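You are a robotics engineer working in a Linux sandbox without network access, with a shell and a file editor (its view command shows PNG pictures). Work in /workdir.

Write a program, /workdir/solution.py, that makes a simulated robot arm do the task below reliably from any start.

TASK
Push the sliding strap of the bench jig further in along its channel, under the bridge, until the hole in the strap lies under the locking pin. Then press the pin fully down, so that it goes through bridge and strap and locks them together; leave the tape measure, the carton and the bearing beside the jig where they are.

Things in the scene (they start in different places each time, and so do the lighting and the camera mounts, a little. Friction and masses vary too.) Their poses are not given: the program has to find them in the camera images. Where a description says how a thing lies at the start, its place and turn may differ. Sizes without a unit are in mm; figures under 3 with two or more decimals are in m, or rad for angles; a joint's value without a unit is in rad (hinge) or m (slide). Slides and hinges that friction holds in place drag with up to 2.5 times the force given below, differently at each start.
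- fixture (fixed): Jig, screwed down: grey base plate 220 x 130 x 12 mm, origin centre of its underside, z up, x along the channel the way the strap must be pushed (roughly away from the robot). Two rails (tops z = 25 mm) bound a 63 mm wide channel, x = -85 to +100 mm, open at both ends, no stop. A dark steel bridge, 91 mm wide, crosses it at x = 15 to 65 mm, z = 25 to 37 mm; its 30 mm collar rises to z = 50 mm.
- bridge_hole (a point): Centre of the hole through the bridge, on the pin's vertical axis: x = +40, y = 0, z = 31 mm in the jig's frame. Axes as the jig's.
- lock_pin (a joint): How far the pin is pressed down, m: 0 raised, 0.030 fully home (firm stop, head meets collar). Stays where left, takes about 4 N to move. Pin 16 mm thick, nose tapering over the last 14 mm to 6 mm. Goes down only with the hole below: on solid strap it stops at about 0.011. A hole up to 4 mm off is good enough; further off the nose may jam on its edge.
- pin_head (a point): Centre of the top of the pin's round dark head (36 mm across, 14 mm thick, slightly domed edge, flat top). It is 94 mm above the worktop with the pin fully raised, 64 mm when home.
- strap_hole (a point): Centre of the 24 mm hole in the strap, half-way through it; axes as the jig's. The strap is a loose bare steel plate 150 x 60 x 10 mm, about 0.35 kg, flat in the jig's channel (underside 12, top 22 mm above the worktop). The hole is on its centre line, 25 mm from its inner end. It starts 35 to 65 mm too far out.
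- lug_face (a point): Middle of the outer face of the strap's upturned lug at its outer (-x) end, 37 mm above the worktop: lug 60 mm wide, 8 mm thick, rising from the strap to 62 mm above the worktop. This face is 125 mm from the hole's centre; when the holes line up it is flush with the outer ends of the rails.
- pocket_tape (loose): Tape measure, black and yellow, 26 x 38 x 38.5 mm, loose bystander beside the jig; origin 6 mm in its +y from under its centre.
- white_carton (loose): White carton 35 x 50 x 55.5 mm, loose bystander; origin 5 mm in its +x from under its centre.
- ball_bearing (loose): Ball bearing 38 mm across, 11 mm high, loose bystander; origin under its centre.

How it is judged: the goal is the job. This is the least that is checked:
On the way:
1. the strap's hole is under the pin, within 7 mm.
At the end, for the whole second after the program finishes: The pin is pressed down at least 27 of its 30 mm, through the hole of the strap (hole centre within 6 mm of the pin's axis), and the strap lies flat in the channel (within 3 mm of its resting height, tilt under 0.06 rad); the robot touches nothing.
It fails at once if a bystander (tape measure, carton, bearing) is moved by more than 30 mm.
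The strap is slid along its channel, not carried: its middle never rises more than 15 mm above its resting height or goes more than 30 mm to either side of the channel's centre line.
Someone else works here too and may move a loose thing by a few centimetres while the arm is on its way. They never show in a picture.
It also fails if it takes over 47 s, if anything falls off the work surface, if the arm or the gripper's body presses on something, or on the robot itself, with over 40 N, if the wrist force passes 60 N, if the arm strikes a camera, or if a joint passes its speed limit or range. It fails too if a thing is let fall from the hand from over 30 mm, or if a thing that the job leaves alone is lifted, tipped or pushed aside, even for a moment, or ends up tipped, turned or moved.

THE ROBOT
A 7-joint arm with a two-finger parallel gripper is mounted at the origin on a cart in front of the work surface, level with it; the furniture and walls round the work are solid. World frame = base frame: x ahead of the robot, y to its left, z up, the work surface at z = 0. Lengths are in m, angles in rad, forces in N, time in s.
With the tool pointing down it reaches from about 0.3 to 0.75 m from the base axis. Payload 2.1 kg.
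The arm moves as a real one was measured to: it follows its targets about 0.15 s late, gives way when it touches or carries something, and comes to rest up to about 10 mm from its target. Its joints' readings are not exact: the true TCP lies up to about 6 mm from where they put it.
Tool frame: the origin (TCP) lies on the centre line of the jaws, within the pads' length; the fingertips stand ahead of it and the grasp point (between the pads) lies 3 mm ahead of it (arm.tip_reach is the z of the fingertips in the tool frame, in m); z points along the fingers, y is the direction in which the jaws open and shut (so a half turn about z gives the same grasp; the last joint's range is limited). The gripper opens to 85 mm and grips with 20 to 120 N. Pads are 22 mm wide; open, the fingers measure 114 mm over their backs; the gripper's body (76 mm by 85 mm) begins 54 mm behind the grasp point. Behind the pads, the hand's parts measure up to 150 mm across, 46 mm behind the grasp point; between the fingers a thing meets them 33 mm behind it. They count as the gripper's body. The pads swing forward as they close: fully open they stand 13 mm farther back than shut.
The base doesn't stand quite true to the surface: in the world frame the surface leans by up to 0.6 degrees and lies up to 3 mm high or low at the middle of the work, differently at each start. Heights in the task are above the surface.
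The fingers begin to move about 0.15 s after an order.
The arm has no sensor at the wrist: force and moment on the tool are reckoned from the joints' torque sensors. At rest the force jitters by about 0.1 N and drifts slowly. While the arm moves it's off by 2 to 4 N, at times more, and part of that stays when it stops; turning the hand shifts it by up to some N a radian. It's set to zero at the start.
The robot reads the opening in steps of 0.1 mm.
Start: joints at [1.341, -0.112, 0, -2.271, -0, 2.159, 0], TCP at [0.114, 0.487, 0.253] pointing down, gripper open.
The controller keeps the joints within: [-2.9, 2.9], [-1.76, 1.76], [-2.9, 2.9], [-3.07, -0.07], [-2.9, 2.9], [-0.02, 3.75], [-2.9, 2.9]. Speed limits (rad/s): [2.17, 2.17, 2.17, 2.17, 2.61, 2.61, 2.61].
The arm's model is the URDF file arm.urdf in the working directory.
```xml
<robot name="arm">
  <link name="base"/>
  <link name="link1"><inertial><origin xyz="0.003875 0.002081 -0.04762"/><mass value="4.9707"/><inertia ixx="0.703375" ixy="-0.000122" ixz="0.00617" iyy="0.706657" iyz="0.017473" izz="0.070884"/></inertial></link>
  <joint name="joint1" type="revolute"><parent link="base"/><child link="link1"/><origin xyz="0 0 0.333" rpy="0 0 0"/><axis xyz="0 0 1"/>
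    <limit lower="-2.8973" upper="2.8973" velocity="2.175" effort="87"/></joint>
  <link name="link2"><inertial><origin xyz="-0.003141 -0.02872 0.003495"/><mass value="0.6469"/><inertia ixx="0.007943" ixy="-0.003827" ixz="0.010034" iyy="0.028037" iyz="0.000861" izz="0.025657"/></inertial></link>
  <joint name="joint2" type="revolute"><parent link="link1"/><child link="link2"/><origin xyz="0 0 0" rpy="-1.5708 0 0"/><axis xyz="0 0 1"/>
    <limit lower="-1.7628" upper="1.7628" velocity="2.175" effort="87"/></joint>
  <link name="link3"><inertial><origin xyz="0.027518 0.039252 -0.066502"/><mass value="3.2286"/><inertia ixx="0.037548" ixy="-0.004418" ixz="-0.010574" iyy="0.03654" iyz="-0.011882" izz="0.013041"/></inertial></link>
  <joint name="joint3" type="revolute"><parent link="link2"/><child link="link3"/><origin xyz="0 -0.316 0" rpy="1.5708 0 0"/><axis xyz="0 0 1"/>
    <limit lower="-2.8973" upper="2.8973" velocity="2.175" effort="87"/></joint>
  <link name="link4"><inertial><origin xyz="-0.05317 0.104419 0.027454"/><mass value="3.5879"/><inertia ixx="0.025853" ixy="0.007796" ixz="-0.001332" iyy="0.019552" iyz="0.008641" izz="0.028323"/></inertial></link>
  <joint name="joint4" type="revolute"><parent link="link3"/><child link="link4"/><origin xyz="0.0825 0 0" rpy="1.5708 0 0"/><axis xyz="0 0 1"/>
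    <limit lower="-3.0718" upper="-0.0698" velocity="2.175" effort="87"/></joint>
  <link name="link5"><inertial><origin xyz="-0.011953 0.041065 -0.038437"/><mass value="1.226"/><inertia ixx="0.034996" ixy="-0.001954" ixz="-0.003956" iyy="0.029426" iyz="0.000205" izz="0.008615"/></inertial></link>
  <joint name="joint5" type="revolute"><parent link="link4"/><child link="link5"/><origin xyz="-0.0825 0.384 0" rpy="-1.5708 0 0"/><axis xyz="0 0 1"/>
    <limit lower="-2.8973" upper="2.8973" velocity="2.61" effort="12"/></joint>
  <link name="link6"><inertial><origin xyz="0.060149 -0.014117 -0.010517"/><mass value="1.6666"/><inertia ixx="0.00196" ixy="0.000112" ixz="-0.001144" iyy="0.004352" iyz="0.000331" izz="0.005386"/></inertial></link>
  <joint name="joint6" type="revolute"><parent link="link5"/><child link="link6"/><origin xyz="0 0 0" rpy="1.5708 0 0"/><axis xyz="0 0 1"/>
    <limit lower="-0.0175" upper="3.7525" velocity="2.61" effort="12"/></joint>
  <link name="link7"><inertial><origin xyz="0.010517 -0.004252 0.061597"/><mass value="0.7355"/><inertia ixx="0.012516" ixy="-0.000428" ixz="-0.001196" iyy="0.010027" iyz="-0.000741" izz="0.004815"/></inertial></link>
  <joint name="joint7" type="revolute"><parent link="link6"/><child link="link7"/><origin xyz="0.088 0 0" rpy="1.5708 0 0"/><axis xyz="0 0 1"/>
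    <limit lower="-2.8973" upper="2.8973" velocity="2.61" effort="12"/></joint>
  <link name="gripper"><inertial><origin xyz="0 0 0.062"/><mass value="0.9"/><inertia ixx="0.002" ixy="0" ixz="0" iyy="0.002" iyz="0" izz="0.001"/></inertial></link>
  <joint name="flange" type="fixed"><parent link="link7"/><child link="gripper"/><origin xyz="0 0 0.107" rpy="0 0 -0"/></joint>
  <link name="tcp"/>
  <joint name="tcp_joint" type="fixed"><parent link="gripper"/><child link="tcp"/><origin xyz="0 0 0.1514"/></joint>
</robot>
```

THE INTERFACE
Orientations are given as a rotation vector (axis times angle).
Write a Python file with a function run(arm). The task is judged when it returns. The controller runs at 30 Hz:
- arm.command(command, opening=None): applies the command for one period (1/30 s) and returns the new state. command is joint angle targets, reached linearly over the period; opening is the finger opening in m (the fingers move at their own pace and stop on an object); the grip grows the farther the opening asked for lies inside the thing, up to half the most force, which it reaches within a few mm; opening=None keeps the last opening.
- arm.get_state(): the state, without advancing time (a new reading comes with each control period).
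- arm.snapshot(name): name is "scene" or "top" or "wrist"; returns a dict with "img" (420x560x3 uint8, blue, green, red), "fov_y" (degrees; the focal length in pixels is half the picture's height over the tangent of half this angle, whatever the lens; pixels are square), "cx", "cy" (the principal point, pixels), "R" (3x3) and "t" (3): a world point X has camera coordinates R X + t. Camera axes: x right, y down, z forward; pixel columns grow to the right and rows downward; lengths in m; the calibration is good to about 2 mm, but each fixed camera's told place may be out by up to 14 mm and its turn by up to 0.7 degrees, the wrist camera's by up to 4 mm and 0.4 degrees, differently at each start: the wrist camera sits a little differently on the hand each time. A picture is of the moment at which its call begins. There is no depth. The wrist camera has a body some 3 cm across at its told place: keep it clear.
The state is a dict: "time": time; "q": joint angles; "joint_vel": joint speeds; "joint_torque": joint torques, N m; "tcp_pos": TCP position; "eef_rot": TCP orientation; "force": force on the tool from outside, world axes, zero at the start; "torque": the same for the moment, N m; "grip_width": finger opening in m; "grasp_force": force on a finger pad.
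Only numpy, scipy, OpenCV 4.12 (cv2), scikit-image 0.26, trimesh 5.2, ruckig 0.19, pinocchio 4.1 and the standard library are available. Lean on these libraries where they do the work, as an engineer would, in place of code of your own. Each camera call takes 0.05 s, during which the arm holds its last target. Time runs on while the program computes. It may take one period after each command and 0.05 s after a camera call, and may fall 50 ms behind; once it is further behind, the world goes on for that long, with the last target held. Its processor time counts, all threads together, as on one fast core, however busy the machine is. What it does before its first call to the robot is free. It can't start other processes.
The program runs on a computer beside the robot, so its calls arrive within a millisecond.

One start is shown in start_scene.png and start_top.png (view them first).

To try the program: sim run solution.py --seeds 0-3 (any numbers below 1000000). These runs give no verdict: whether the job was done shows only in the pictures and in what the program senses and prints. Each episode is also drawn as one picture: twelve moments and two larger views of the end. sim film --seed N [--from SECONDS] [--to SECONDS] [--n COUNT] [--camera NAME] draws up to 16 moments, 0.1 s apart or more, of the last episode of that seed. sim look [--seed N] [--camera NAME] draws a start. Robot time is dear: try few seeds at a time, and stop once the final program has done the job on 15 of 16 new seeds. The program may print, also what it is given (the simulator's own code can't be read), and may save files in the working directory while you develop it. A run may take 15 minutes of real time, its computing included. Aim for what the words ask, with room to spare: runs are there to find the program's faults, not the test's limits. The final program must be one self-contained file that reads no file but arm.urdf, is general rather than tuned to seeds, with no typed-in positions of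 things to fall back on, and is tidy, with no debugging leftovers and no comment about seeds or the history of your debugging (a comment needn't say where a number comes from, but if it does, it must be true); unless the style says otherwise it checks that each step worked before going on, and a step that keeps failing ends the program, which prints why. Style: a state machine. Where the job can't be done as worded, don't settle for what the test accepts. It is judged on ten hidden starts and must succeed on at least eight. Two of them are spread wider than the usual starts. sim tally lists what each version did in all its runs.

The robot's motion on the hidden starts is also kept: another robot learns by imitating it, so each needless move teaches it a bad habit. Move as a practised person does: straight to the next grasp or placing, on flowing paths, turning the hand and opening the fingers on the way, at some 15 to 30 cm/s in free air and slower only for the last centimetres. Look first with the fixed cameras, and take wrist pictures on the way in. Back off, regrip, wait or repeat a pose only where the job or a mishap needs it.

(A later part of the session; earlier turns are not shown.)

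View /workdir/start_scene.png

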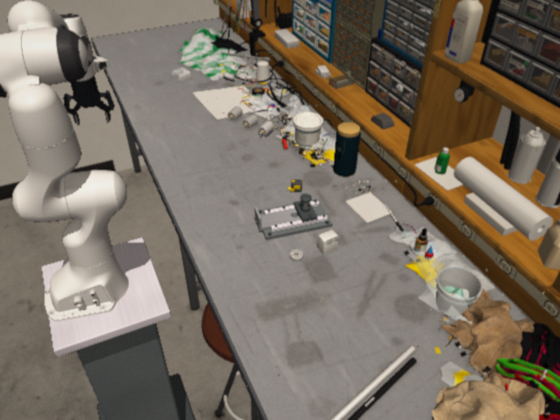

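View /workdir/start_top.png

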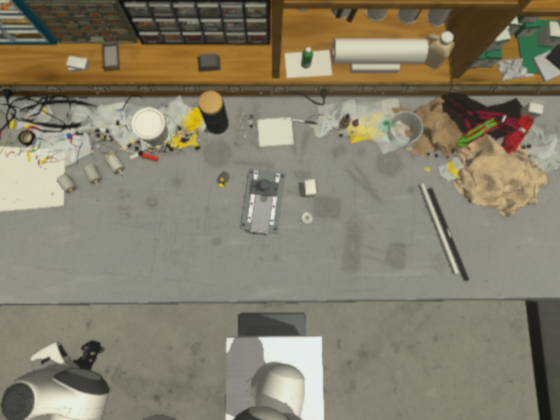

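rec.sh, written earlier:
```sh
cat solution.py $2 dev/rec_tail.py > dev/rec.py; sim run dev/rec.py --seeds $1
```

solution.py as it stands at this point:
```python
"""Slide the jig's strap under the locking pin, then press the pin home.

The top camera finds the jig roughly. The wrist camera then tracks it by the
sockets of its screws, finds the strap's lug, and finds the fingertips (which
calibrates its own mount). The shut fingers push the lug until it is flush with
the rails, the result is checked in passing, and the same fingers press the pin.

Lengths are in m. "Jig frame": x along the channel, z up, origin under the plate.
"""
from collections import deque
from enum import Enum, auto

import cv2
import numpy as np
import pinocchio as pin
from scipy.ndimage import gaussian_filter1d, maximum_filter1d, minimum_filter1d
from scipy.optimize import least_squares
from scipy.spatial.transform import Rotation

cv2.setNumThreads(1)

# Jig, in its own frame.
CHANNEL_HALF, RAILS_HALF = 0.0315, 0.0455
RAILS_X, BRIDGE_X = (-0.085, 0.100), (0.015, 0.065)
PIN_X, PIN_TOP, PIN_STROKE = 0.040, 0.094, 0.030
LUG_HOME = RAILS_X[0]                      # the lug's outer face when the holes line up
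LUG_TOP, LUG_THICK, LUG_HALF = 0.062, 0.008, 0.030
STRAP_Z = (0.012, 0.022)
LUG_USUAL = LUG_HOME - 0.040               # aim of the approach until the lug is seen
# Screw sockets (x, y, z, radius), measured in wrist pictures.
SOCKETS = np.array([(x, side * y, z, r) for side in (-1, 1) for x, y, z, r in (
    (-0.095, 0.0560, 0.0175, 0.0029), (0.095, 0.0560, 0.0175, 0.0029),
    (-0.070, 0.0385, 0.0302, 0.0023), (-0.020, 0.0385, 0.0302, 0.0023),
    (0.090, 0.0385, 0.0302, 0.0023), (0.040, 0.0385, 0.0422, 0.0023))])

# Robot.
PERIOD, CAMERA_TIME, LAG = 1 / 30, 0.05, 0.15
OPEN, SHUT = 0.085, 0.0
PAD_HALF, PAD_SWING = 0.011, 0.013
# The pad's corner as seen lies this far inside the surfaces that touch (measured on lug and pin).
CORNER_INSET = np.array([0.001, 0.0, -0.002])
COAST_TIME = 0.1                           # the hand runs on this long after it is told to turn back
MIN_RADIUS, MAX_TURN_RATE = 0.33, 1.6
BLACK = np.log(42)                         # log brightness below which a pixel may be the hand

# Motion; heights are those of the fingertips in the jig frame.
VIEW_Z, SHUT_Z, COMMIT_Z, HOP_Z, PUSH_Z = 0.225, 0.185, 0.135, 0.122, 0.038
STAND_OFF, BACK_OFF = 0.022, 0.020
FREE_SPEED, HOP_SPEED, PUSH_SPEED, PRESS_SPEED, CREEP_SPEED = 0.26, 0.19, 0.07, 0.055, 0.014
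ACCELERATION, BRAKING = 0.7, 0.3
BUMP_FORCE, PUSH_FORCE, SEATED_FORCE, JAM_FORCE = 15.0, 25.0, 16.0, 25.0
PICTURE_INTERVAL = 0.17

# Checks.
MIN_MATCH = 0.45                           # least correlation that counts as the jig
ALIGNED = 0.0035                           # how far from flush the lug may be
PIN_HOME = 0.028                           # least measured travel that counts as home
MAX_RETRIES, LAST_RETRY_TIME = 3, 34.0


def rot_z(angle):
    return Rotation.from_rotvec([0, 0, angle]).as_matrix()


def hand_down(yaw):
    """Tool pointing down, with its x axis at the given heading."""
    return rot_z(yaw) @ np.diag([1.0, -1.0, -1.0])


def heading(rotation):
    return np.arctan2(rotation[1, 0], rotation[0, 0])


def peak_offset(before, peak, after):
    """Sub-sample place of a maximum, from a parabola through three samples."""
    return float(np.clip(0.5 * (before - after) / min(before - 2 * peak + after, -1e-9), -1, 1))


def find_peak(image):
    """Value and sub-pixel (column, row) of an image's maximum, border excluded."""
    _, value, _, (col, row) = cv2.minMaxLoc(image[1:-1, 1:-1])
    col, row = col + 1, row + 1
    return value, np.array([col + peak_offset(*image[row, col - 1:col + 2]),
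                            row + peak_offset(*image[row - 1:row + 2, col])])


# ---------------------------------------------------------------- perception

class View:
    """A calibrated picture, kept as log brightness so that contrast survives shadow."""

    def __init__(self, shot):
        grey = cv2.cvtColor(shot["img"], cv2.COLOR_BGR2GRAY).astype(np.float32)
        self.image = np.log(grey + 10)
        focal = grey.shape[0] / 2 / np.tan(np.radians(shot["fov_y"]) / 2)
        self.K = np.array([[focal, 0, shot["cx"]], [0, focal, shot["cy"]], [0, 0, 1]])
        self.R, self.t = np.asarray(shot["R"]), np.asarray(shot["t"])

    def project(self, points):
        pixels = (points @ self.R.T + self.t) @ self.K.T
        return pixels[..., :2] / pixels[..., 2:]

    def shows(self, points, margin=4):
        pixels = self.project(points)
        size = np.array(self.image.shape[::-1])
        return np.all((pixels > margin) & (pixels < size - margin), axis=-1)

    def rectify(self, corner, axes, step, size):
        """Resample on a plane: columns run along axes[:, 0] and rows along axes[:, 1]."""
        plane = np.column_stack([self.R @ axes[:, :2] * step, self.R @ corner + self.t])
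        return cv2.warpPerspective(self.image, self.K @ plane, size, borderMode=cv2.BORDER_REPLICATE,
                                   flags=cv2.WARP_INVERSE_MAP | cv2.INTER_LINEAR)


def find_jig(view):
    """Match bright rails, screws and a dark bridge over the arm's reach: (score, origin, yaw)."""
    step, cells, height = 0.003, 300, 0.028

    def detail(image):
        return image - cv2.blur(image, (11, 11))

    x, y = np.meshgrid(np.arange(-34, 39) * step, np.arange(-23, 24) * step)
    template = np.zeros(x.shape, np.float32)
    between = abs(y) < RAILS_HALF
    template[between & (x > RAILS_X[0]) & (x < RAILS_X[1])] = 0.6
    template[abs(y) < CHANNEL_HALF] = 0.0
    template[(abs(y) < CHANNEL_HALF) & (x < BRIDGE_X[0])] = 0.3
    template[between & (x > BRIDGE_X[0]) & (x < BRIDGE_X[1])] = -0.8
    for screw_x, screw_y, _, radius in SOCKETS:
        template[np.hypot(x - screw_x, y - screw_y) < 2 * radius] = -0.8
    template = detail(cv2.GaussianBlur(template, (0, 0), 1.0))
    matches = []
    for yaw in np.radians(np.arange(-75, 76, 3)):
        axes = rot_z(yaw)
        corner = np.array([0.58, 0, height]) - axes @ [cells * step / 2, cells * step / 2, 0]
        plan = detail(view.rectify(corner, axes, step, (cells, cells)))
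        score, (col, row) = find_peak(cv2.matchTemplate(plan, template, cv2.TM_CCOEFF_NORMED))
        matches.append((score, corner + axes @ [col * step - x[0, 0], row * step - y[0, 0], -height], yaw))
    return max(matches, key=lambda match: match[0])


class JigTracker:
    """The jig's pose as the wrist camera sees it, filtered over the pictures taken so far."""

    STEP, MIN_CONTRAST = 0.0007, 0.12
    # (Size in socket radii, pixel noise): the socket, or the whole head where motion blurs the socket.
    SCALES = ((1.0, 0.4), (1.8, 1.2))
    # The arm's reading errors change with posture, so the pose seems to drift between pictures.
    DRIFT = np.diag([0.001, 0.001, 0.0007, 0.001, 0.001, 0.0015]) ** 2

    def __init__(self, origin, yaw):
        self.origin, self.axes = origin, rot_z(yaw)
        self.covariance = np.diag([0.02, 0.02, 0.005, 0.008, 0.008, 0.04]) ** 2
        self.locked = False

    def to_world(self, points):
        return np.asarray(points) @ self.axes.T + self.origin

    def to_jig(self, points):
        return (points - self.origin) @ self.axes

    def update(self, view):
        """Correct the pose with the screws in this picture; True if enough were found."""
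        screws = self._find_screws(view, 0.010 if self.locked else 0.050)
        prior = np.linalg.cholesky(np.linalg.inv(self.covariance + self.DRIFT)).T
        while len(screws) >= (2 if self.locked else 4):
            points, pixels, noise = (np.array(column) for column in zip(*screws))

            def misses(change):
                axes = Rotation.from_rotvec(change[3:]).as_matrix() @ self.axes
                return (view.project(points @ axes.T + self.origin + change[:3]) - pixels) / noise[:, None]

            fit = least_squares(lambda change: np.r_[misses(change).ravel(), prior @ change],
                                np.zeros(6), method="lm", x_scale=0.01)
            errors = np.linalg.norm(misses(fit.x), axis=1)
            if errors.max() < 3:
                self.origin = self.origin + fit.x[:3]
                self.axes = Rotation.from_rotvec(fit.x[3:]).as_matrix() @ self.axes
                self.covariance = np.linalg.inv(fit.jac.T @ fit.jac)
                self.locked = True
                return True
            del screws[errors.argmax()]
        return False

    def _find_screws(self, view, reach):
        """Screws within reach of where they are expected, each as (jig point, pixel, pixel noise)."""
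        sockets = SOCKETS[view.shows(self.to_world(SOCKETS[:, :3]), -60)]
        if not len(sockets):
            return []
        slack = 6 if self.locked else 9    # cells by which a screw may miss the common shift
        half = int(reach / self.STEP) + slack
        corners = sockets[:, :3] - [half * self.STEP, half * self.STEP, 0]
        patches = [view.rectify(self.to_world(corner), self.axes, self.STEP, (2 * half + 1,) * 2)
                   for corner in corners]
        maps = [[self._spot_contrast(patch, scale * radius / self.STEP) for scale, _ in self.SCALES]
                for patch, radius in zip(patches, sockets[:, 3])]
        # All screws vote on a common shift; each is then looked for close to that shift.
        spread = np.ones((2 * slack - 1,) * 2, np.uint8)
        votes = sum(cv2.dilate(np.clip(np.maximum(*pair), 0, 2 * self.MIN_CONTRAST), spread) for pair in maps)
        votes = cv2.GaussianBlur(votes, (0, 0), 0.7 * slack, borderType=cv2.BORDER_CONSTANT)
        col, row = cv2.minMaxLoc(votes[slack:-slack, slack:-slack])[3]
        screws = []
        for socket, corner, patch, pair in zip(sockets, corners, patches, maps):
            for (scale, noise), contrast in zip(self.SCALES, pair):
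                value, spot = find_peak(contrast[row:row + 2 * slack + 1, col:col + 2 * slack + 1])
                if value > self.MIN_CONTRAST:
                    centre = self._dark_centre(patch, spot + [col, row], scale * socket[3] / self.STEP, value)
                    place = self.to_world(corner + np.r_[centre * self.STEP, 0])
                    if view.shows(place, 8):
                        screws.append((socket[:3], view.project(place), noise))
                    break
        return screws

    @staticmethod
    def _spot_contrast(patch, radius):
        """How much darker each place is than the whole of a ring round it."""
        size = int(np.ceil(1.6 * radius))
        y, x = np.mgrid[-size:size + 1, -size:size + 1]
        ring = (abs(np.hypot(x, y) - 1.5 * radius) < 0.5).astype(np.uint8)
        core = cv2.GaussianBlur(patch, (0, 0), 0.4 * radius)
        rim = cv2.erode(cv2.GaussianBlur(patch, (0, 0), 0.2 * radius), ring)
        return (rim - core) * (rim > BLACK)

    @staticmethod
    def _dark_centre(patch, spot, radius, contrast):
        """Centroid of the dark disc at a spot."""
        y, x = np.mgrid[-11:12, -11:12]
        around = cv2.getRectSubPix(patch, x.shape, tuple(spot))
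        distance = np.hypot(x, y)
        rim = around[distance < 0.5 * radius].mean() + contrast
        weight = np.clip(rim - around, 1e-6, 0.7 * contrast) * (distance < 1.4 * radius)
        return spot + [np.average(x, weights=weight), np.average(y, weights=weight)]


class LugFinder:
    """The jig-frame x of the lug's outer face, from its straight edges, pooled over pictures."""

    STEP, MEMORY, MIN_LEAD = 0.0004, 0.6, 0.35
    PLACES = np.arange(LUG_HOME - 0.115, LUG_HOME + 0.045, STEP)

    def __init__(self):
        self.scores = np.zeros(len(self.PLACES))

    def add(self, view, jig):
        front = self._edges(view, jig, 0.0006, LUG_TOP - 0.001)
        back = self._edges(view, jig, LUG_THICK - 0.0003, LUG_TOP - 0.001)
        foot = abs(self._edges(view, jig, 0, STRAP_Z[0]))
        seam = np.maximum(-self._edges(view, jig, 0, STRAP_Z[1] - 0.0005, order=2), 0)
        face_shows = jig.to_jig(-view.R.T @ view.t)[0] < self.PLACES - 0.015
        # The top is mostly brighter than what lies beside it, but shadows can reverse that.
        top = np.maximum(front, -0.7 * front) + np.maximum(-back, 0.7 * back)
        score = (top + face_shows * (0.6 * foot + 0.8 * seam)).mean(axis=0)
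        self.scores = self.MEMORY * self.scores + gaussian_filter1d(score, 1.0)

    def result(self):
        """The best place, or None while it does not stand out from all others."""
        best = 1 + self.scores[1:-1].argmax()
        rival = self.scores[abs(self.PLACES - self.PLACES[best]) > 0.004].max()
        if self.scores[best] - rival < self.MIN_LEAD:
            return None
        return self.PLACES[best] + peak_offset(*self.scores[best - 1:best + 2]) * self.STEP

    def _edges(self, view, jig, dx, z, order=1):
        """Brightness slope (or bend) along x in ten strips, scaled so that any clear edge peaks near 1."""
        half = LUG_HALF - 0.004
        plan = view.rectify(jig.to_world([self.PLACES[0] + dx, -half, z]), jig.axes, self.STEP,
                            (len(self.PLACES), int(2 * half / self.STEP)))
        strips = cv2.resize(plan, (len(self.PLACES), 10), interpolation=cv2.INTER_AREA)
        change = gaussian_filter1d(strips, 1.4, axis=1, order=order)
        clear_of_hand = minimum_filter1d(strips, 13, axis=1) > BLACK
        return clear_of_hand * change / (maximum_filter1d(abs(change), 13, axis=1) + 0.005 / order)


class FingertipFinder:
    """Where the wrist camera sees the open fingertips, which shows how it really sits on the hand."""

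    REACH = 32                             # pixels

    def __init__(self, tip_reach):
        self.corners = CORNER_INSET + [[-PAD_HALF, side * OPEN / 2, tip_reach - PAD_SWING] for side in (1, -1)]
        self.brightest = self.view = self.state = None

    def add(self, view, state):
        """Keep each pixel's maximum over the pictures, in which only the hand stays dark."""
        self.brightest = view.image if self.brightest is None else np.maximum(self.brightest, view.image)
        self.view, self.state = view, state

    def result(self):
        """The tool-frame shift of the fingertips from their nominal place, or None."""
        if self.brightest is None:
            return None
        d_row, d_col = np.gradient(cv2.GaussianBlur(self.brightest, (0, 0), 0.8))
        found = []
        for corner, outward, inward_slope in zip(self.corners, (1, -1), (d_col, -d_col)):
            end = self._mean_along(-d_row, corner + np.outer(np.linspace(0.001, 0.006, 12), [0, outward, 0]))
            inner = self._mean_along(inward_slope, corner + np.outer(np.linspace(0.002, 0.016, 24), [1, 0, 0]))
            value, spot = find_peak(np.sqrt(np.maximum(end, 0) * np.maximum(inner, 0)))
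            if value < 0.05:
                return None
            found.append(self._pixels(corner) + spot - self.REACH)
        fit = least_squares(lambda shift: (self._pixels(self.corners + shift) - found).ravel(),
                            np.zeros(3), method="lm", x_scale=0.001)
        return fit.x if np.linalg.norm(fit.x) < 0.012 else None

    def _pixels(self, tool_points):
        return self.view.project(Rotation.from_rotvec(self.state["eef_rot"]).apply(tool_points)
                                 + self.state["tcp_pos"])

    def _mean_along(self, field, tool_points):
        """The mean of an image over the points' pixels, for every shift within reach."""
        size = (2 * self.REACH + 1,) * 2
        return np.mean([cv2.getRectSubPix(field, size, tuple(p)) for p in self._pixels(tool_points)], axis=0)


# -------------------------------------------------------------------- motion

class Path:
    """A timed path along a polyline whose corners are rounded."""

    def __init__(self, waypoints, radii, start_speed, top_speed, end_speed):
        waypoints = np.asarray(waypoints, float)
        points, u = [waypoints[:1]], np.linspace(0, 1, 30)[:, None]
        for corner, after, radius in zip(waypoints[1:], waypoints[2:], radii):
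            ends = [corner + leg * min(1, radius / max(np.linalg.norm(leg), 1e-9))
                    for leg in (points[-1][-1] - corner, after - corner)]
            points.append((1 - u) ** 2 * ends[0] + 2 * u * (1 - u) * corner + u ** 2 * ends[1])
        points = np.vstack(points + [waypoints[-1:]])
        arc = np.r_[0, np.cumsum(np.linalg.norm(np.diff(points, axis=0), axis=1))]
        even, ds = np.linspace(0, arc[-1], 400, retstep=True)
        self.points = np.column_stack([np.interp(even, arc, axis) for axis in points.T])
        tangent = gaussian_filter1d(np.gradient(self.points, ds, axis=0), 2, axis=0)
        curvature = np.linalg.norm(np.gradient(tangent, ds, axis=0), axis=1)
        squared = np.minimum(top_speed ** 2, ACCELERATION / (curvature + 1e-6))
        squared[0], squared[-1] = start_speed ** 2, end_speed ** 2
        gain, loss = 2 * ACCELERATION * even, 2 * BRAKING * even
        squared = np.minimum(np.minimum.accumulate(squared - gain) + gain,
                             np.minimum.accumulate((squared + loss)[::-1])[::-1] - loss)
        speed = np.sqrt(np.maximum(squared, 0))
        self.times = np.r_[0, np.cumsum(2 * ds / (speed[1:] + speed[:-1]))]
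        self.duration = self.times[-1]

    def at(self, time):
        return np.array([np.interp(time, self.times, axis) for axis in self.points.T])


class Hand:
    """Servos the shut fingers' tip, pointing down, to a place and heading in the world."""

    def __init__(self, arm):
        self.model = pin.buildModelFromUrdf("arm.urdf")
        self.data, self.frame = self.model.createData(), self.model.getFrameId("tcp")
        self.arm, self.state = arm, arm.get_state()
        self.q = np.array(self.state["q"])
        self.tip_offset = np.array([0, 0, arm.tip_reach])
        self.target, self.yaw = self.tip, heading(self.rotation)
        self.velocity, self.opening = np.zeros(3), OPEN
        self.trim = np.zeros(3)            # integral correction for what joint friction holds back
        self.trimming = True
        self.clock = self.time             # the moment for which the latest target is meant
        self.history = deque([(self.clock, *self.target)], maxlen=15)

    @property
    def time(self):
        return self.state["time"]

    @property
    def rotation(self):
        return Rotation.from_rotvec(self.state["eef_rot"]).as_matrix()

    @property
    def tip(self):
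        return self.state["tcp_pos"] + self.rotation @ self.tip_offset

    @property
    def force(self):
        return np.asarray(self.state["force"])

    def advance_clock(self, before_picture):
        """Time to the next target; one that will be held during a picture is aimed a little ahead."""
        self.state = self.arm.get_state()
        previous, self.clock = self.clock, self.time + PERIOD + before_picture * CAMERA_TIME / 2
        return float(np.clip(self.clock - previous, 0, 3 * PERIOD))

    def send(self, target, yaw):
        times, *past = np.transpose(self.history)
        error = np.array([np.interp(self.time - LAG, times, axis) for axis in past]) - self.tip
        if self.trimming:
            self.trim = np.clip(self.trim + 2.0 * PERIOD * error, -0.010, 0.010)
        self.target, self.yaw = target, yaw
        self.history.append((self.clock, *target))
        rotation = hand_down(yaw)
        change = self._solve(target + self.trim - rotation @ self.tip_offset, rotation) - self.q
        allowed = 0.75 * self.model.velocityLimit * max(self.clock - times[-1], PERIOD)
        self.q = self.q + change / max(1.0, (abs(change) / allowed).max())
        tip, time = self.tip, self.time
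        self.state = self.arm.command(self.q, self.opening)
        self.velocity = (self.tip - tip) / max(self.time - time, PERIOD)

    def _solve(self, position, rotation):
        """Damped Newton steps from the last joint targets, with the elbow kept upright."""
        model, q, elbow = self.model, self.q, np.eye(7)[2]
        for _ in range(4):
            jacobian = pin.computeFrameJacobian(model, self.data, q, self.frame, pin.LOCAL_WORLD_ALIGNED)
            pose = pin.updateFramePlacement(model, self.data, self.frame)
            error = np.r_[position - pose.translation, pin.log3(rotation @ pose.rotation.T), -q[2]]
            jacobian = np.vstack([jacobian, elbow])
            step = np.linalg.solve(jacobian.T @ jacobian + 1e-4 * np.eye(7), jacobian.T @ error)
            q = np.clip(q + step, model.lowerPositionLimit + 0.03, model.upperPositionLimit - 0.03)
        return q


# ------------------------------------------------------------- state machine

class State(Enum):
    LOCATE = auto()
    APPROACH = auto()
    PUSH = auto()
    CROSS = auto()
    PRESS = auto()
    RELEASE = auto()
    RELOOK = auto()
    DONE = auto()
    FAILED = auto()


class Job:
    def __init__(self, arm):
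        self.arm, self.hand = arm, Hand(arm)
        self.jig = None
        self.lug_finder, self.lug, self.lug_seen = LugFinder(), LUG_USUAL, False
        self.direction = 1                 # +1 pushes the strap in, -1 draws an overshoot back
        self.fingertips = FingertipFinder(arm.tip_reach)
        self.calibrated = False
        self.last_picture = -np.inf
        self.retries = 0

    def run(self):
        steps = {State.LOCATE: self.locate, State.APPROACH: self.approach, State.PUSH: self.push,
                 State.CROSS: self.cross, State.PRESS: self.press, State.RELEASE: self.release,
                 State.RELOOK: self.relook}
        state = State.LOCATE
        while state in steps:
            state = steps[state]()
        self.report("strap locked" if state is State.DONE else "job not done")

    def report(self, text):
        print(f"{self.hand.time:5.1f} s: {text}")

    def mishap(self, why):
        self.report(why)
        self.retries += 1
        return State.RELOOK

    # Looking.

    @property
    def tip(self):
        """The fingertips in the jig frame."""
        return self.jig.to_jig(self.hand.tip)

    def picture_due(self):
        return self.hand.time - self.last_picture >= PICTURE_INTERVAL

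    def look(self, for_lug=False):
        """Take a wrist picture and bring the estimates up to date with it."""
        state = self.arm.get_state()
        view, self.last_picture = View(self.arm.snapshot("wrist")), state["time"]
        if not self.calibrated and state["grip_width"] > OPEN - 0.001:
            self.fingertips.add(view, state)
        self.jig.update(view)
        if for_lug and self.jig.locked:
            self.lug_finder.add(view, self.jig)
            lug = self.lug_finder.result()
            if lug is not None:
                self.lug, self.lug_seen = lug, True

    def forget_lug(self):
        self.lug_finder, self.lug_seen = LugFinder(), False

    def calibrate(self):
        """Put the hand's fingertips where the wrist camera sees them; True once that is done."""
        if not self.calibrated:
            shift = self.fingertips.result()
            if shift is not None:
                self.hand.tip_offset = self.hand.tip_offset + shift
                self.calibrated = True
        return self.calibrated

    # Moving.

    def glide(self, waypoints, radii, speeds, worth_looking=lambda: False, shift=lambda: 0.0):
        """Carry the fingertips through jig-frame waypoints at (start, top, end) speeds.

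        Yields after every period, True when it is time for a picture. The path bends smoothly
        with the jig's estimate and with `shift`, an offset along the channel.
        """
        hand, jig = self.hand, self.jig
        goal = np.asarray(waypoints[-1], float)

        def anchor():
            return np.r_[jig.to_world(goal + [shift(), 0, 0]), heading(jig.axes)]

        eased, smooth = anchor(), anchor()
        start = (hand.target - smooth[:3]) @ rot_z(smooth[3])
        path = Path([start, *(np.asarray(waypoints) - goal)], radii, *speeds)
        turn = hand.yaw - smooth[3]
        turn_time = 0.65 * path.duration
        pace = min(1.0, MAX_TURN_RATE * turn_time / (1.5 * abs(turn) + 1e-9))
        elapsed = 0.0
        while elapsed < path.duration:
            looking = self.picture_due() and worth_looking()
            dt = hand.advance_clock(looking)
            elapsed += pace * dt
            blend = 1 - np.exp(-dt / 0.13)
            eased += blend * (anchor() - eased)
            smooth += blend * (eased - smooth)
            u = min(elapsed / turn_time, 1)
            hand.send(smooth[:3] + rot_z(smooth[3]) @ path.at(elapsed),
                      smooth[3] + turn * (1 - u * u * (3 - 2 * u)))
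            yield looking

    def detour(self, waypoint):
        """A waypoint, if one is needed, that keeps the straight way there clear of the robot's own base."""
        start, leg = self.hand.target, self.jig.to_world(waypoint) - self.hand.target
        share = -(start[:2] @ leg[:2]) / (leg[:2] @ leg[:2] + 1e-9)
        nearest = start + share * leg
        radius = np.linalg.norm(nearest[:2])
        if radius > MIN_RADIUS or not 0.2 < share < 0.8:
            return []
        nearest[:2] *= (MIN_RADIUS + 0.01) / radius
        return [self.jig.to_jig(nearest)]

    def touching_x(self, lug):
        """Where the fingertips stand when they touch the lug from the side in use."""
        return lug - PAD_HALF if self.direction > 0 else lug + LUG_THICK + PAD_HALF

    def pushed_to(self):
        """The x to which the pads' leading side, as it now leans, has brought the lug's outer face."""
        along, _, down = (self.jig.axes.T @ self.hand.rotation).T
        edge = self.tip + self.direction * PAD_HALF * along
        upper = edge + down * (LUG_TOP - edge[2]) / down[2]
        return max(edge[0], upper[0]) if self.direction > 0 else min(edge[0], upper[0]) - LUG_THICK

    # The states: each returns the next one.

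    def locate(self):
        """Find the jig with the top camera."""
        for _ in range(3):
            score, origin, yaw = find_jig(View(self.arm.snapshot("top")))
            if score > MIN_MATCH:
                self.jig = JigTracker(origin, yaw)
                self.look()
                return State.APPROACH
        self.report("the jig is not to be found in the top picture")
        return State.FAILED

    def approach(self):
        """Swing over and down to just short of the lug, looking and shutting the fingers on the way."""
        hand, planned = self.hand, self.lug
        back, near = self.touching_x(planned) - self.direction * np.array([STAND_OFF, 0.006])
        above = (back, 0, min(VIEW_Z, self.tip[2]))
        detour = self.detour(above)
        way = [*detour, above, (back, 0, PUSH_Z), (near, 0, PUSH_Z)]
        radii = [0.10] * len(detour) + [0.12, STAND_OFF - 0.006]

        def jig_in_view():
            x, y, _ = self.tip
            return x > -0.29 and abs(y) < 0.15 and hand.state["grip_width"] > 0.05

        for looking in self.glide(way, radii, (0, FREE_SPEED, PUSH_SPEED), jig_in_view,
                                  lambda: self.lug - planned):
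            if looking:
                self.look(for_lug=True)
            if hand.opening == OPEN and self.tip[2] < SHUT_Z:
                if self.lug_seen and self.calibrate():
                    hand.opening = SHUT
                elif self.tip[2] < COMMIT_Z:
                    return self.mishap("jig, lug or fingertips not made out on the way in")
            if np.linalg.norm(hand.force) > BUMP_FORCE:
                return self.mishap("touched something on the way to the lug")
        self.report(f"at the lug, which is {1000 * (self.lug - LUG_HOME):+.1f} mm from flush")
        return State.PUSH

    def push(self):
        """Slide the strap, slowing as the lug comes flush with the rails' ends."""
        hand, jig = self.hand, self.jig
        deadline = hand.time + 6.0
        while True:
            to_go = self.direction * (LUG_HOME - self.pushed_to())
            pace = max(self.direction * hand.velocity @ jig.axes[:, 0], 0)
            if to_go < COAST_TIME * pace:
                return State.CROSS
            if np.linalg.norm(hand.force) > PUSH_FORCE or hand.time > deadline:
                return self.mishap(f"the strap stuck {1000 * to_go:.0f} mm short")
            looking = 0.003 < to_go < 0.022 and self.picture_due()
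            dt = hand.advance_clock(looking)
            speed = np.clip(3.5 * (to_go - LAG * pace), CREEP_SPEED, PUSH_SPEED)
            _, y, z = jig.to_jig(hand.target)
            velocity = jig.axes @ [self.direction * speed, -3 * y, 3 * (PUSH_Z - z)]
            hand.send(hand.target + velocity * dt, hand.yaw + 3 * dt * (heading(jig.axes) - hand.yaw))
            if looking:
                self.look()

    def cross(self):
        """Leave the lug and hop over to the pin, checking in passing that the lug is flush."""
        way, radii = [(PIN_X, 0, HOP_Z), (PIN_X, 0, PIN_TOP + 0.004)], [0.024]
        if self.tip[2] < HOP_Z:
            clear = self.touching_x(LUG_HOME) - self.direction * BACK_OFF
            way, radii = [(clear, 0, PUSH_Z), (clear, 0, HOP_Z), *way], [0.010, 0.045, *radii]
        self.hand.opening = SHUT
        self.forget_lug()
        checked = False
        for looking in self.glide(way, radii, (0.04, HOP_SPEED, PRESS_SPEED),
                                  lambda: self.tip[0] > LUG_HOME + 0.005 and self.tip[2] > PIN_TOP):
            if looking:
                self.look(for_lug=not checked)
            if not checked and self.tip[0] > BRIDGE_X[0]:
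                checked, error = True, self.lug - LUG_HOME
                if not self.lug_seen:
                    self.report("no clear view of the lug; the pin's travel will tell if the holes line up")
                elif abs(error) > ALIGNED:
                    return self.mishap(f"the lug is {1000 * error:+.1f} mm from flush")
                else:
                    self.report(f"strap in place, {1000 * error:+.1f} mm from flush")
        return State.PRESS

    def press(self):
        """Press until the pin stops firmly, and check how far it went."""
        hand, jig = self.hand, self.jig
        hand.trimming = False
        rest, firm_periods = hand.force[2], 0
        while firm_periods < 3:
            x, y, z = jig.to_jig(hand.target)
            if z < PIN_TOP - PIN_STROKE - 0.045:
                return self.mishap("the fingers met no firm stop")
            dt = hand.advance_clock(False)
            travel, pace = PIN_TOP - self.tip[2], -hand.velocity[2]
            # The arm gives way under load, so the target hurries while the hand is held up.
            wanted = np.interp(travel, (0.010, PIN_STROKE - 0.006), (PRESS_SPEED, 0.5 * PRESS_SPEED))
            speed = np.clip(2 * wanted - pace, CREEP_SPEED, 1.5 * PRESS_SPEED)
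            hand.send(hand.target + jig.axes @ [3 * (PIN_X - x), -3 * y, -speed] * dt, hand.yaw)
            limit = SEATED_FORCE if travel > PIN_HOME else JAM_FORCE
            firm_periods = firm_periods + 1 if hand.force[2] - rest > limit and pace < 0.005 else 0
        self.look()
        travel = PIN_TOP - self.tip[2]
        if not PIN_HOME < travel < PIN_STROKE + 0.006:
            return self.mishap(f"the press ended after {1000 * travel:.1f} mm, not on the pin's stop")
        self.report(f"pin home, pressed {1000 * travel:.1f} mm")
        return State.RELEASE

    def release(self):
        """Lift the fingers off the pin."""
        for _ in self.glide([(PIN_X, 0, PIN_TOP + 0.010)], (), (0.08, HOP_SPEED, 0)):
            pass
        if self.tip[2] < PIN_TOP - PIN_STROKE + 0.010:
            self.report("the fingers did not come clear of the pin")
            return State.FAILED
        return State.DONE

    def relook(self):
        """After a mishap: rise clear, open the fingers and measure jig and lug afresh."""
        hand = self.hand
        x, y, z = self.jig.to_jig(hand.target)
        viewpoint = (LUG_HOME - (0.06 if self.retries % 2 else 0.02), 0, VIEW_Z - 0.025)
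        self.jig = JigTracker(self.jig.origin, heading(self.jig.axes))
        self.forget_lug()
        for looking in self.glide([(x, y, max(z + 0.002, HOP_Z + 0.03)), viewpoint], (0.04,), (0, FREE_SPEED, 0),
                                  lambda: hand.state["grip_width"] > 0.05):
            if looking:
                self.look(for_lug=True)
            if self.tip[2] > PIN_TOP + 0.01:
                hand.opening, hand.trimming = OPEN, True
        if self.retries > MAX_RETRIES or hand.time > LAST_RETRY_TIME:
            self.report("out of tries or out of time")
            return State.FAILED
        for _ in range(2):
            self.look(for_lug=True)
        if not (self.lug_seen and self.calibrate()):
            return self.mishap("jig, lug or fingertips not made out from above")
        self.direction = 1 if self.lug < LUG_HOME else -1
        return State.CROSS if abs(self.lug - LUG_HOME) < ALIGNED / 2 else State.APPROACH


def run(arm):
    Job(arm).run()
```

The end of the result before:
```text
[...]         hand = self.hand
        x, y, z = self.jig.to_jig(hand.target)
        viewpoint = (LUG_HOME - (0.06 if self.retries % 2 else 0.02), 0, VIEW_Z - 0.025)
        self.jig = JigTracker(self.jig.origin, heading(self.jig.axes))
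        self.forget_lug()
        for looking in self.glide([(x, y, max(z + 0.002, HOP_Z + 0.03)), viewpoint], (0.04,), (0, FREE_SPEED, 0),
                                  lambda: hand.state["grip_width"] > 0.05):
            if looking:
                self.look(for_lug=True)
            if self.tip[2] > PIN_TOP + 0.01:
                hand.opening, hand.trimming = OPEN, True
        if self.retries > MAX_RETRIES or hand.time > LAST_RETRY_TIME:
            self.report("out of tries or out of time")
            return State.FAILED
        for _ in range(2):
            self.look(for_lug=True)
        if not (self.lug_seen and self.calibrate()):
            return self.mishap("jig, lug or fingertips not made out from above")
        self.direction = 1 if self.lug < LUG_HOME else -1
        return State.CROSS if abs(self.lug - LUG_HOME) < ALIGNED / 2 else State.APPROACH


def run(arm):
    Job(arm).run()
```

```bash
cd /workdir; sed -i 's/^The top camera finds the jig roughly. The wrist camera then tracks it by the$/The top camera finds the jig roughly. The wrist camera then tracks it by/; s/^sockets of its screws, finds/its screws, finds/' solution.py; head -8 solution.py; sim run solution.py --seeds 200-207 | grep -v drawn
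```

```text
"""Slide the jig's strap under the locking pin, then press the pin home.

The top camera finds the jig roughly. The wrist camera then tracks it by
its screws, finds the strap's lug, and finds the fingertips (which
calibrates its own mount). The shut fingers push the lug until it is flush with
the rails, the result is checked in passing, and the same fingers press the pin.

Lengths are in m. "Jig frame": x along the channel, z up, origin under the plate.
seed 200: ran (9.5 s, 0.07 s of it while the program computed)
  peaks (forces smoothed over 0.04 s; joint_speed as a share of its limit): {'wrist_N': 22.53, 'joint_speed': 0.39}
  printed:
      3.1 s: at the lug, which is -47.5 mm from flush
      6.1 s: strap in place, +0.0 mm from flush
      7.5 s: pin home, pressed 29.7 mm
      8.2 s: strap locked
seed 201: ran (10.12 s, 0.06 s of it while the program computed)
  peaks (forces smoothed over 0.04 s; joint_speed as a share of its limit): {'wrist_N': 23.91, 'joint_speed': 0.43}
  printed:
      3.6 s: at the lug, which is -43.7 mm from flush
      6.6 s: strap in place, +0.0 mm from flush
      8.1 s: pin home, pressed 29.8 mm
      8.8 s: strap locked
seed 202: ran (10.67 s, 0.07 s of it while the program computed)
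  peaks (forces smoothed over 0.04 s; joint_speed as a share of its limit): {'wrist_N': 25.75, 'joint_speed': 0.38}
  printed:
      4.0 s: at the lug, which is -55.1 mm from flush
      7.2 s: strap in place, -0.0 mm from flush
      8.7 s: pin home, pressed 29.8 mm
      9.4 s: strap locked
seed 203: ran (9.52 s, 0.06 s of it while the program computed)
  peaks (forces smoothed over 0.04 s; joint_speed as a share of its limit): {'wrist_N': 24.87, 'joint_speed': 0.35}
  printed:
      3.0 s: at the lug, which is -56.1 mm from flush
      6.0 s: strap in place, -0.6 mm from flush
      7.5 s: pin home, pressed 30.0 mm
      8.2 s: strap locked
seed 204: ran (10.04 s, 0.07 s of it while the program computed)
  peaks (forces smoothed over 0.04 s; joint_speed as a share of its limit): {'wrist_N': 22.92, 'joint_speed': 0.45}
  printed:
      3.4 s: at the lug, which is -64.5 mm from flush
      6.6 s: strap in place, +0.1 mm from flush
      8.0 s: pin home, pressed 29.5 mm
      8.7 s: strap locked
seed 205: ran (9.89 s, 0.06 s of it while the program computed)
  peaks (forces smoothed over 0.04 s; joint_speed as a share of its limit): {'wrist_N': 21.82, 'joint_speed': 0.38}
  printed:
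      3.3 s: at the lug, which is -53.8 mm from flush
      6.4 s: strap in place, -0.8 mm from flush
      7.9 s: pin home, pressed 29.9 mm
      8.6 s: strap locked
seed 206: ran (9.91 s, 0.06 s of it while the program computed)
  peaks (forces smoothed over 0.04 s; joint_speed as a share of its limit): {'wrist_N': 23.25, 'joint_speed': 0.4}
  printed:
      3.5 s: at the lug, which is -37.9 mm from flush
      6.4 s: strap in place, +0.4 mm from flush
      7.9 s: pin home, pressed 29.8 mm
      8.6 s: strap locked
seed 207: ran (9.97 s, 0.07 s of it while the program computed)
  peaks (forces smoothed over 0.04 s; joint_speed as a share of its limit): {'wrist_N': 23.6, 'joint_speed': 0.39}
  printed:
      3.5 s: at the lug, which is -39.8 mm from flush
      6.5 s: strap in place, -0.4 mm from flush
      8.0 s: pin home, pressed 29.9 mm
      8.7 s: strap locked
8 run
```

```bash
cd /workdir; sim run solution.py --seeds 208-215 | grep -v drawn; sim tally; python - <<'E'
import cv2,glob,numpy as np
T=[]
for s in range(200,216):
    im=cv2.imread(sorted(glob.glob(f'pics/film_*_{s}.png'))[-1])
    z=lambda r,c:cv2.resize(im[r*225+70:r*225+160,c*300+95:c*300+215],(300,225),interpolation=cv2.INTER_CUBIC)
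    t=np.hstack([z(0,0),z(2,3),cv2.resize(im[675:,:600],(300,225),interpolation=cv2.INTER_AREA)]);cv2.putText(t,str(s),(5,20),0,.7,(0,0,255),2);T.append(t)
cv2.imwrite('m.png',np.vstack([np.hstack(T[i:i+2]) for i in range(0,16,2)]))
E
```

View /workdir/m.png

```text
seed 208: ran (9.78 s, 0.08 s of it while the program computed)
  peaks (forces smoothed over 0.04 s; joint_speed as a share of its limit): {'wrist_N': 24.62, 'joint_speed': 0.39}
  printed:
      3.5 s: at the lug, which is -36.4 mm from flush
      6.3 s: strap in place, -0.7 mm from flush
      7.8 s: pin home, pressed 30.2 mm
      8.5 s: strap locked
seed 209: ran (9.91 s, 0.09 s of it while the program computed)
  peaks (forces smoothed over 0.04 s; joint_speed as a share of its limit): {'wrist_N': 25.45, 'joint_speed': 0.37}
  printed:
      3.2 s: at the lug, which is -60.2 mm from flush
      6.3 s: strap in place, -0.3 mm from flush
      7.9 s: pin home, pressed 30.1 mm
      8.6 s: strap locked
seed 210: ran (9.95 s, 0.1 s of it while the program computed)
  peaks (forces smoothed over 0.04 s; joint_speed as a share of its limit): {'wrist_N': 22.41, 'joint_speed': 0.43}
  printed:
      3.3 s: at the lug, which is -63.4 mm from flush
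      6.6 s: strap in place, -1.0 mm from flush
      7.9 s: pin home, pressed 29.9 mm
      8.7 s: strap locked
seed 211: ran (10.11 s, 0.11 s of it while the program computed)
  peaks (forces smoothed over 0.04 s; joint_speed as a share of its limit): {'wrist_N': 21.58, 'joint_speed': 0.37}
  printed:
      3.6 s: at the lug, which is -54.5 mm from flush
      6.7 s: strap in place, -0.3 mm from flush
      8.1 s: pin home, pressed 30.2 mm
      8.8 s: strap locked
seed 212: ran (10.59 s, 0.06 s of it while the program computed)
  peaks (forces smoothed over 0.04 s; joint_speed as a share of its limit): {'wrist_N': 24.78, 'joint_speed': 0.36}
  printed:
      4.0 s: at the lug, which is -60.3 mm from flush
      7.2 s: strap in place, -1.2 mm from flush
      8.6 s: pin home, pressed 29.8 mm
      9.3 s: strap locked
seed 213: ran (9.77 s, 0.06 s of it while the program computed)
  peaks (forces smoothed over 0.04 s; joint_speed as a share of its limit): {'wrist_N': 20.54, 'joint_speed': 0.37}
  printed:
      3.2 s: at the lug, which is -52.7 mm from flush
      6.4 s: strap in place, -0.1 mm from flush
      7.8 s: pin home, pressed 30.0 mm
      8.5 s: strap locked
seed 214: ran (10.18 s, 0.08 s of it while the program computed)
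  peaks (forces smoothed over 0.04 s; joint_speed as a share of its limit): {'wrist_N': 24.98, 'joint_speed': 0.36}
  printed:
      3.6 s: at the lug, which is -50.2 mm from flush
      6.7 s: strap in place, +0.3 mm from flush
      8.2 s: pin home, pressed 30.2 mm
      8.9 s: strap locked
seed 215: ran (10.63 s, 0.07 s of it while the program computed)
  peaks (forces smoothed over 0.04 s; joint_speed as a share of its limit): {'wrist_N': 26.58, 'joint_speed': 0.36}
  printed:
      4.2 s: at the lug, which is -48.2 mm from flush
      7.1 s: strap in place, -0.6 mm from flush
      8.6 s: pin home, pressed 30.0 mm
      9.3 s: strap locked
8 run
version 1, dev/snap.py: 2 runs, on seeds 0-1; peak wrist force 0 N, highest fall 0 mm, largest shift of a thing to be left alone 0 mm
version 2, dev/ex1.py: 1 runs, on seeds 1; peak wrist force 3 N, highest fall 0 mm, largest shift of a thing to be left alone 0 mm
version 3, dev/rec.py: 2 runs, on seeds 0-1; peak wrist force 16 N, highest fall 0 mm, largest shift of a thing to be left alone 0 mm
version 4, dev/rec.py: 6 runs, on seeds 2-7; peak wrist force 25 N, highest fall 0 mm, largest shift of a thing to be left alone 0 mm
version 5, dev/rec.py: 1 runs, on seeds 4; peak wrist force 20 N, highest fall 0 mm, largest shift of a thing to be left alone 0 mm
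version 6, dev/rec.py: 1 runs, on seeds 5; peak wrist force 22 N, highest fall 0 mm, largest shift of a thing to be left alone 0 mm
version 7, dev/rec.py: 1 runs, on seeds 4; peak wrist force 1 N, highest fall 0 mm, largest shift of a thing to be left alone 0 mm
version 8, dev/rec.py: 1 runs, on seeds 5; peak wrist force 24 N, highest fall 0 mm, largest shift of a thing to be left alone 0 mm
version 9, dev/rec.py: 1 runs, on seeds 4; peak wrist force 31 N, highest fall 0 mm, largest shift of a thing to be left alone 0 mm
version 10, dev/rec.py: 4 runs, on seeds 100-103; peak wrist force 27 N, highest fall 0 mm, largest shift of a thing to be left alone 0 mm
version 11, solution.py as it stands: 16 runs, on seeds 200-215; peak wrist force 27 N, highest fall 0 mm, largest shift of a thing to be left alone 0 mm
```

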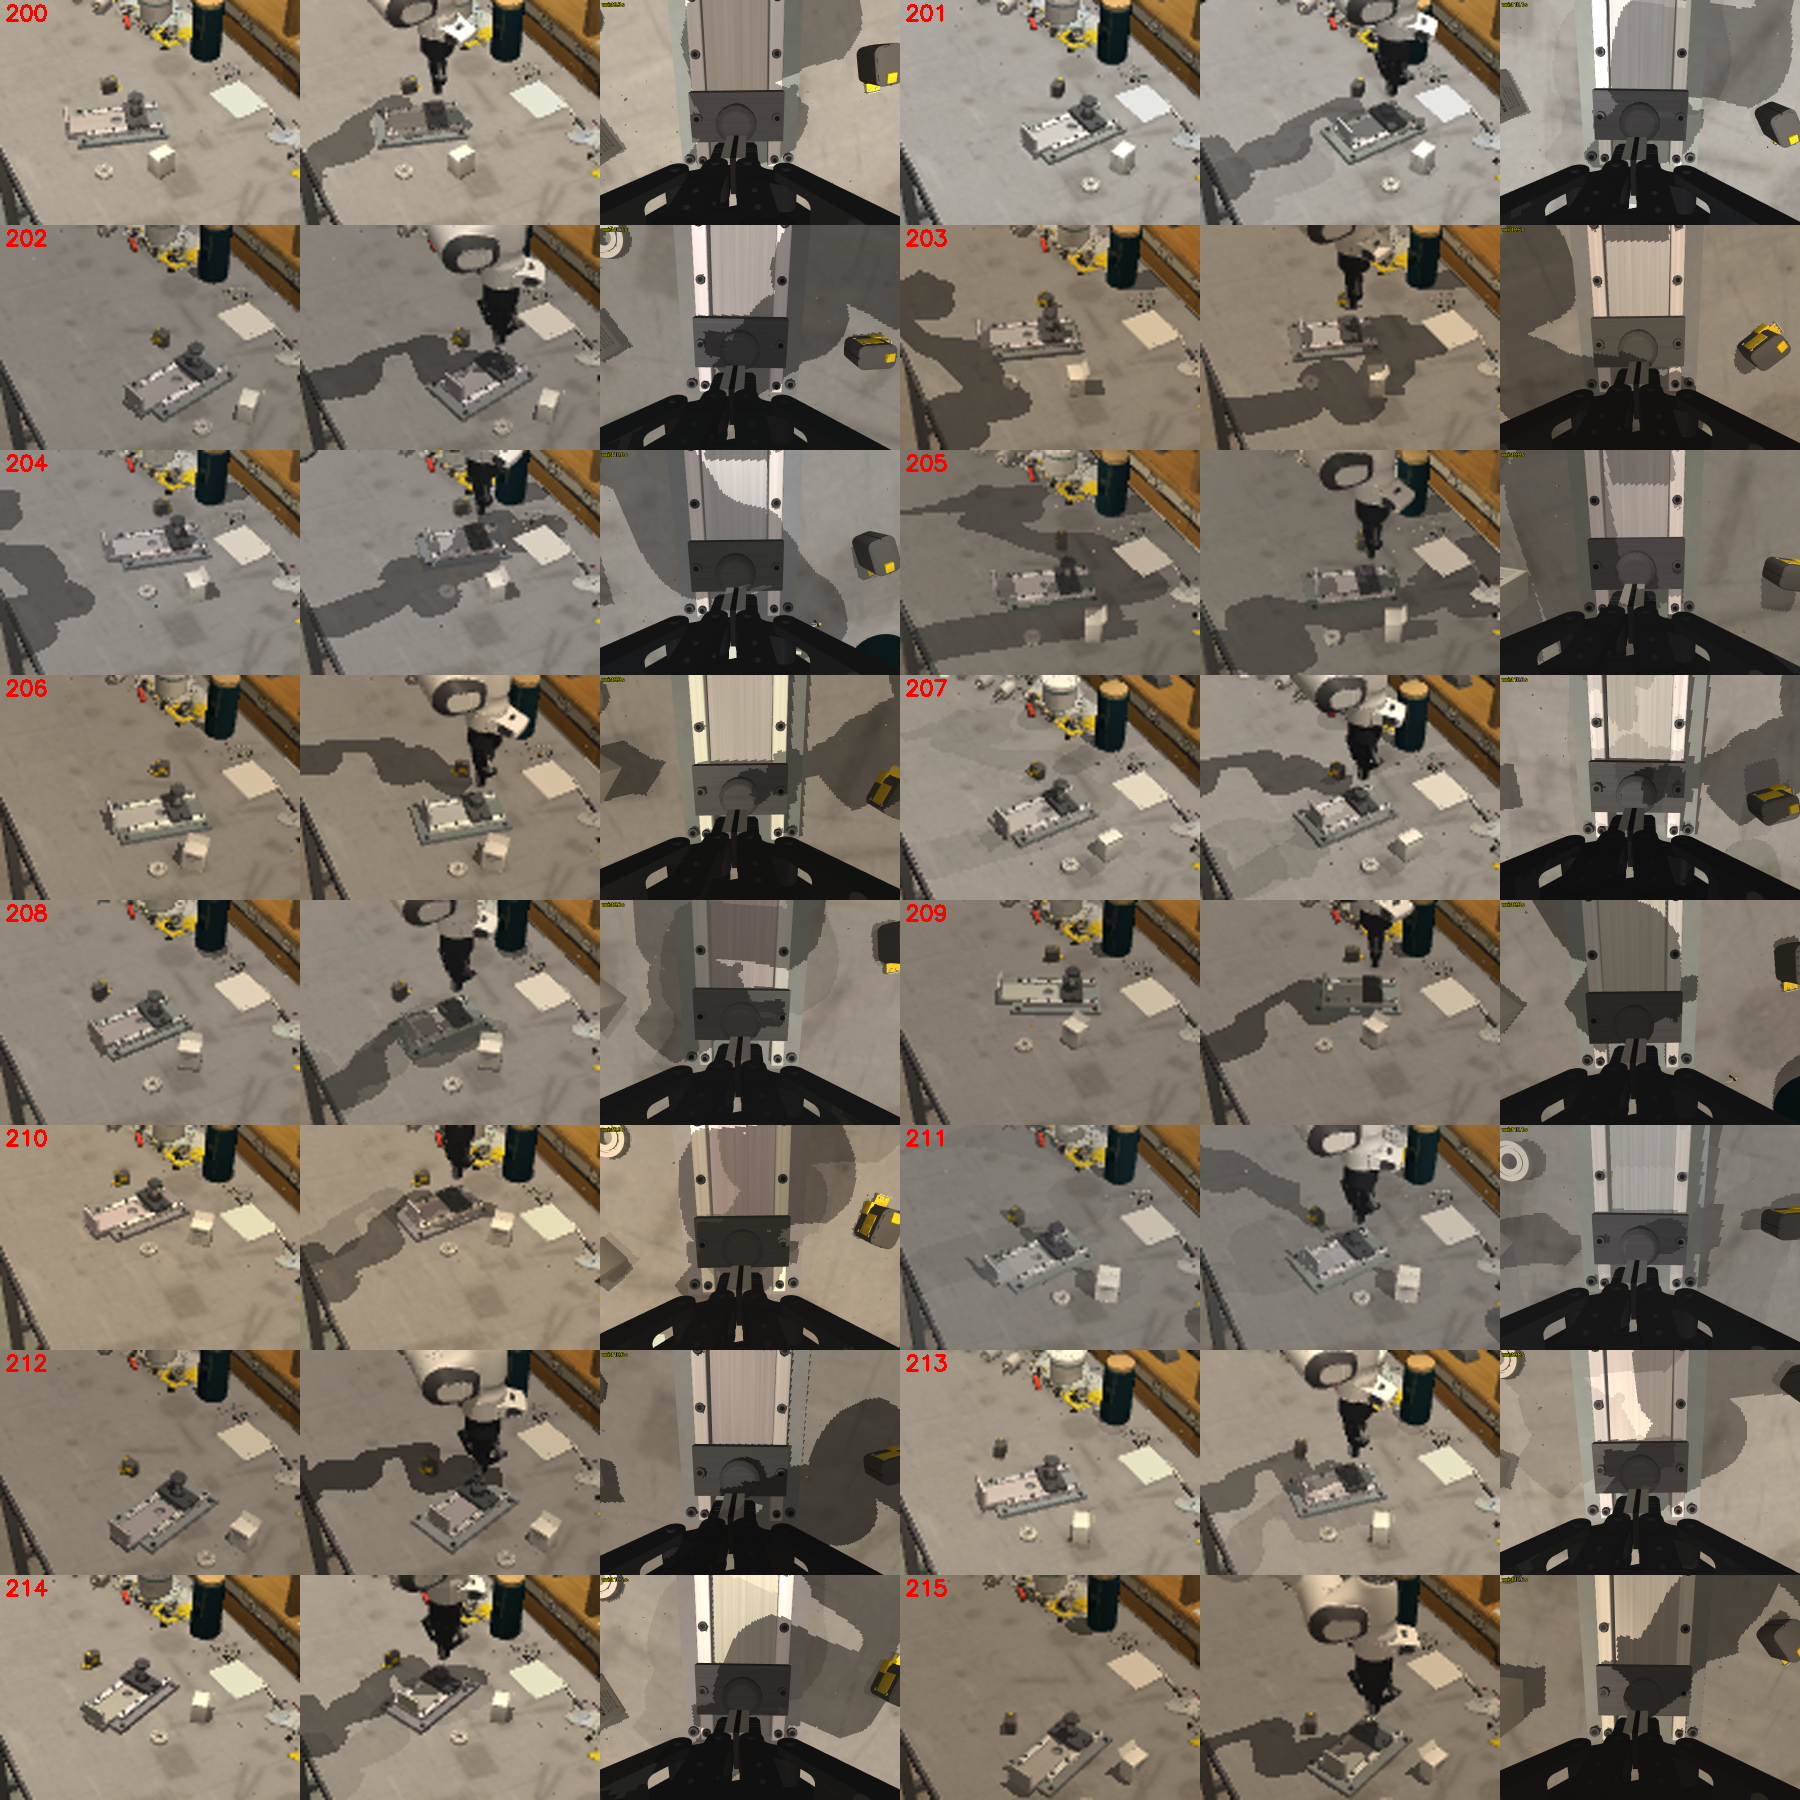

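```bash
cd /workdir; python - <<'E'
from solution import *
import pickle
for f in('r_+0.02484','r_+0.02905'):
    log,shots=pickle.load(open(f'data/{f}.pkl','rb'));S=[(c,i) for n,s,c,i in shots if i and log[i-1]['st']=='relook'];l=log[S[0][1]-1]
    j=JigTracker(l['o'],heading(l['ax']));F=LugFinder();ok=[]
    for c,i in S:v=View(c);ok.append(j.update(v));F.add(v,j)
    print(f,ok,round((F.result()-LUG_HOME)*1000,1),(1000*(j.origin-log[i]['o'])).round(1))
E
rm -f m*.png o.txt wl.txt; mv rec.sh dev/; rm -rf __pycache__; ls
```

```text
r_+0.02484 [True, True, True, True, True, True, True] 9.3 [-0. -0. -0.]
r_+0.02905 [True, True, True, True, True, True] -11.7 [0.1 0.1 0. ]
arm.urdf
data
dev
pics
solution.py
start_scene.png
start_top.png
```

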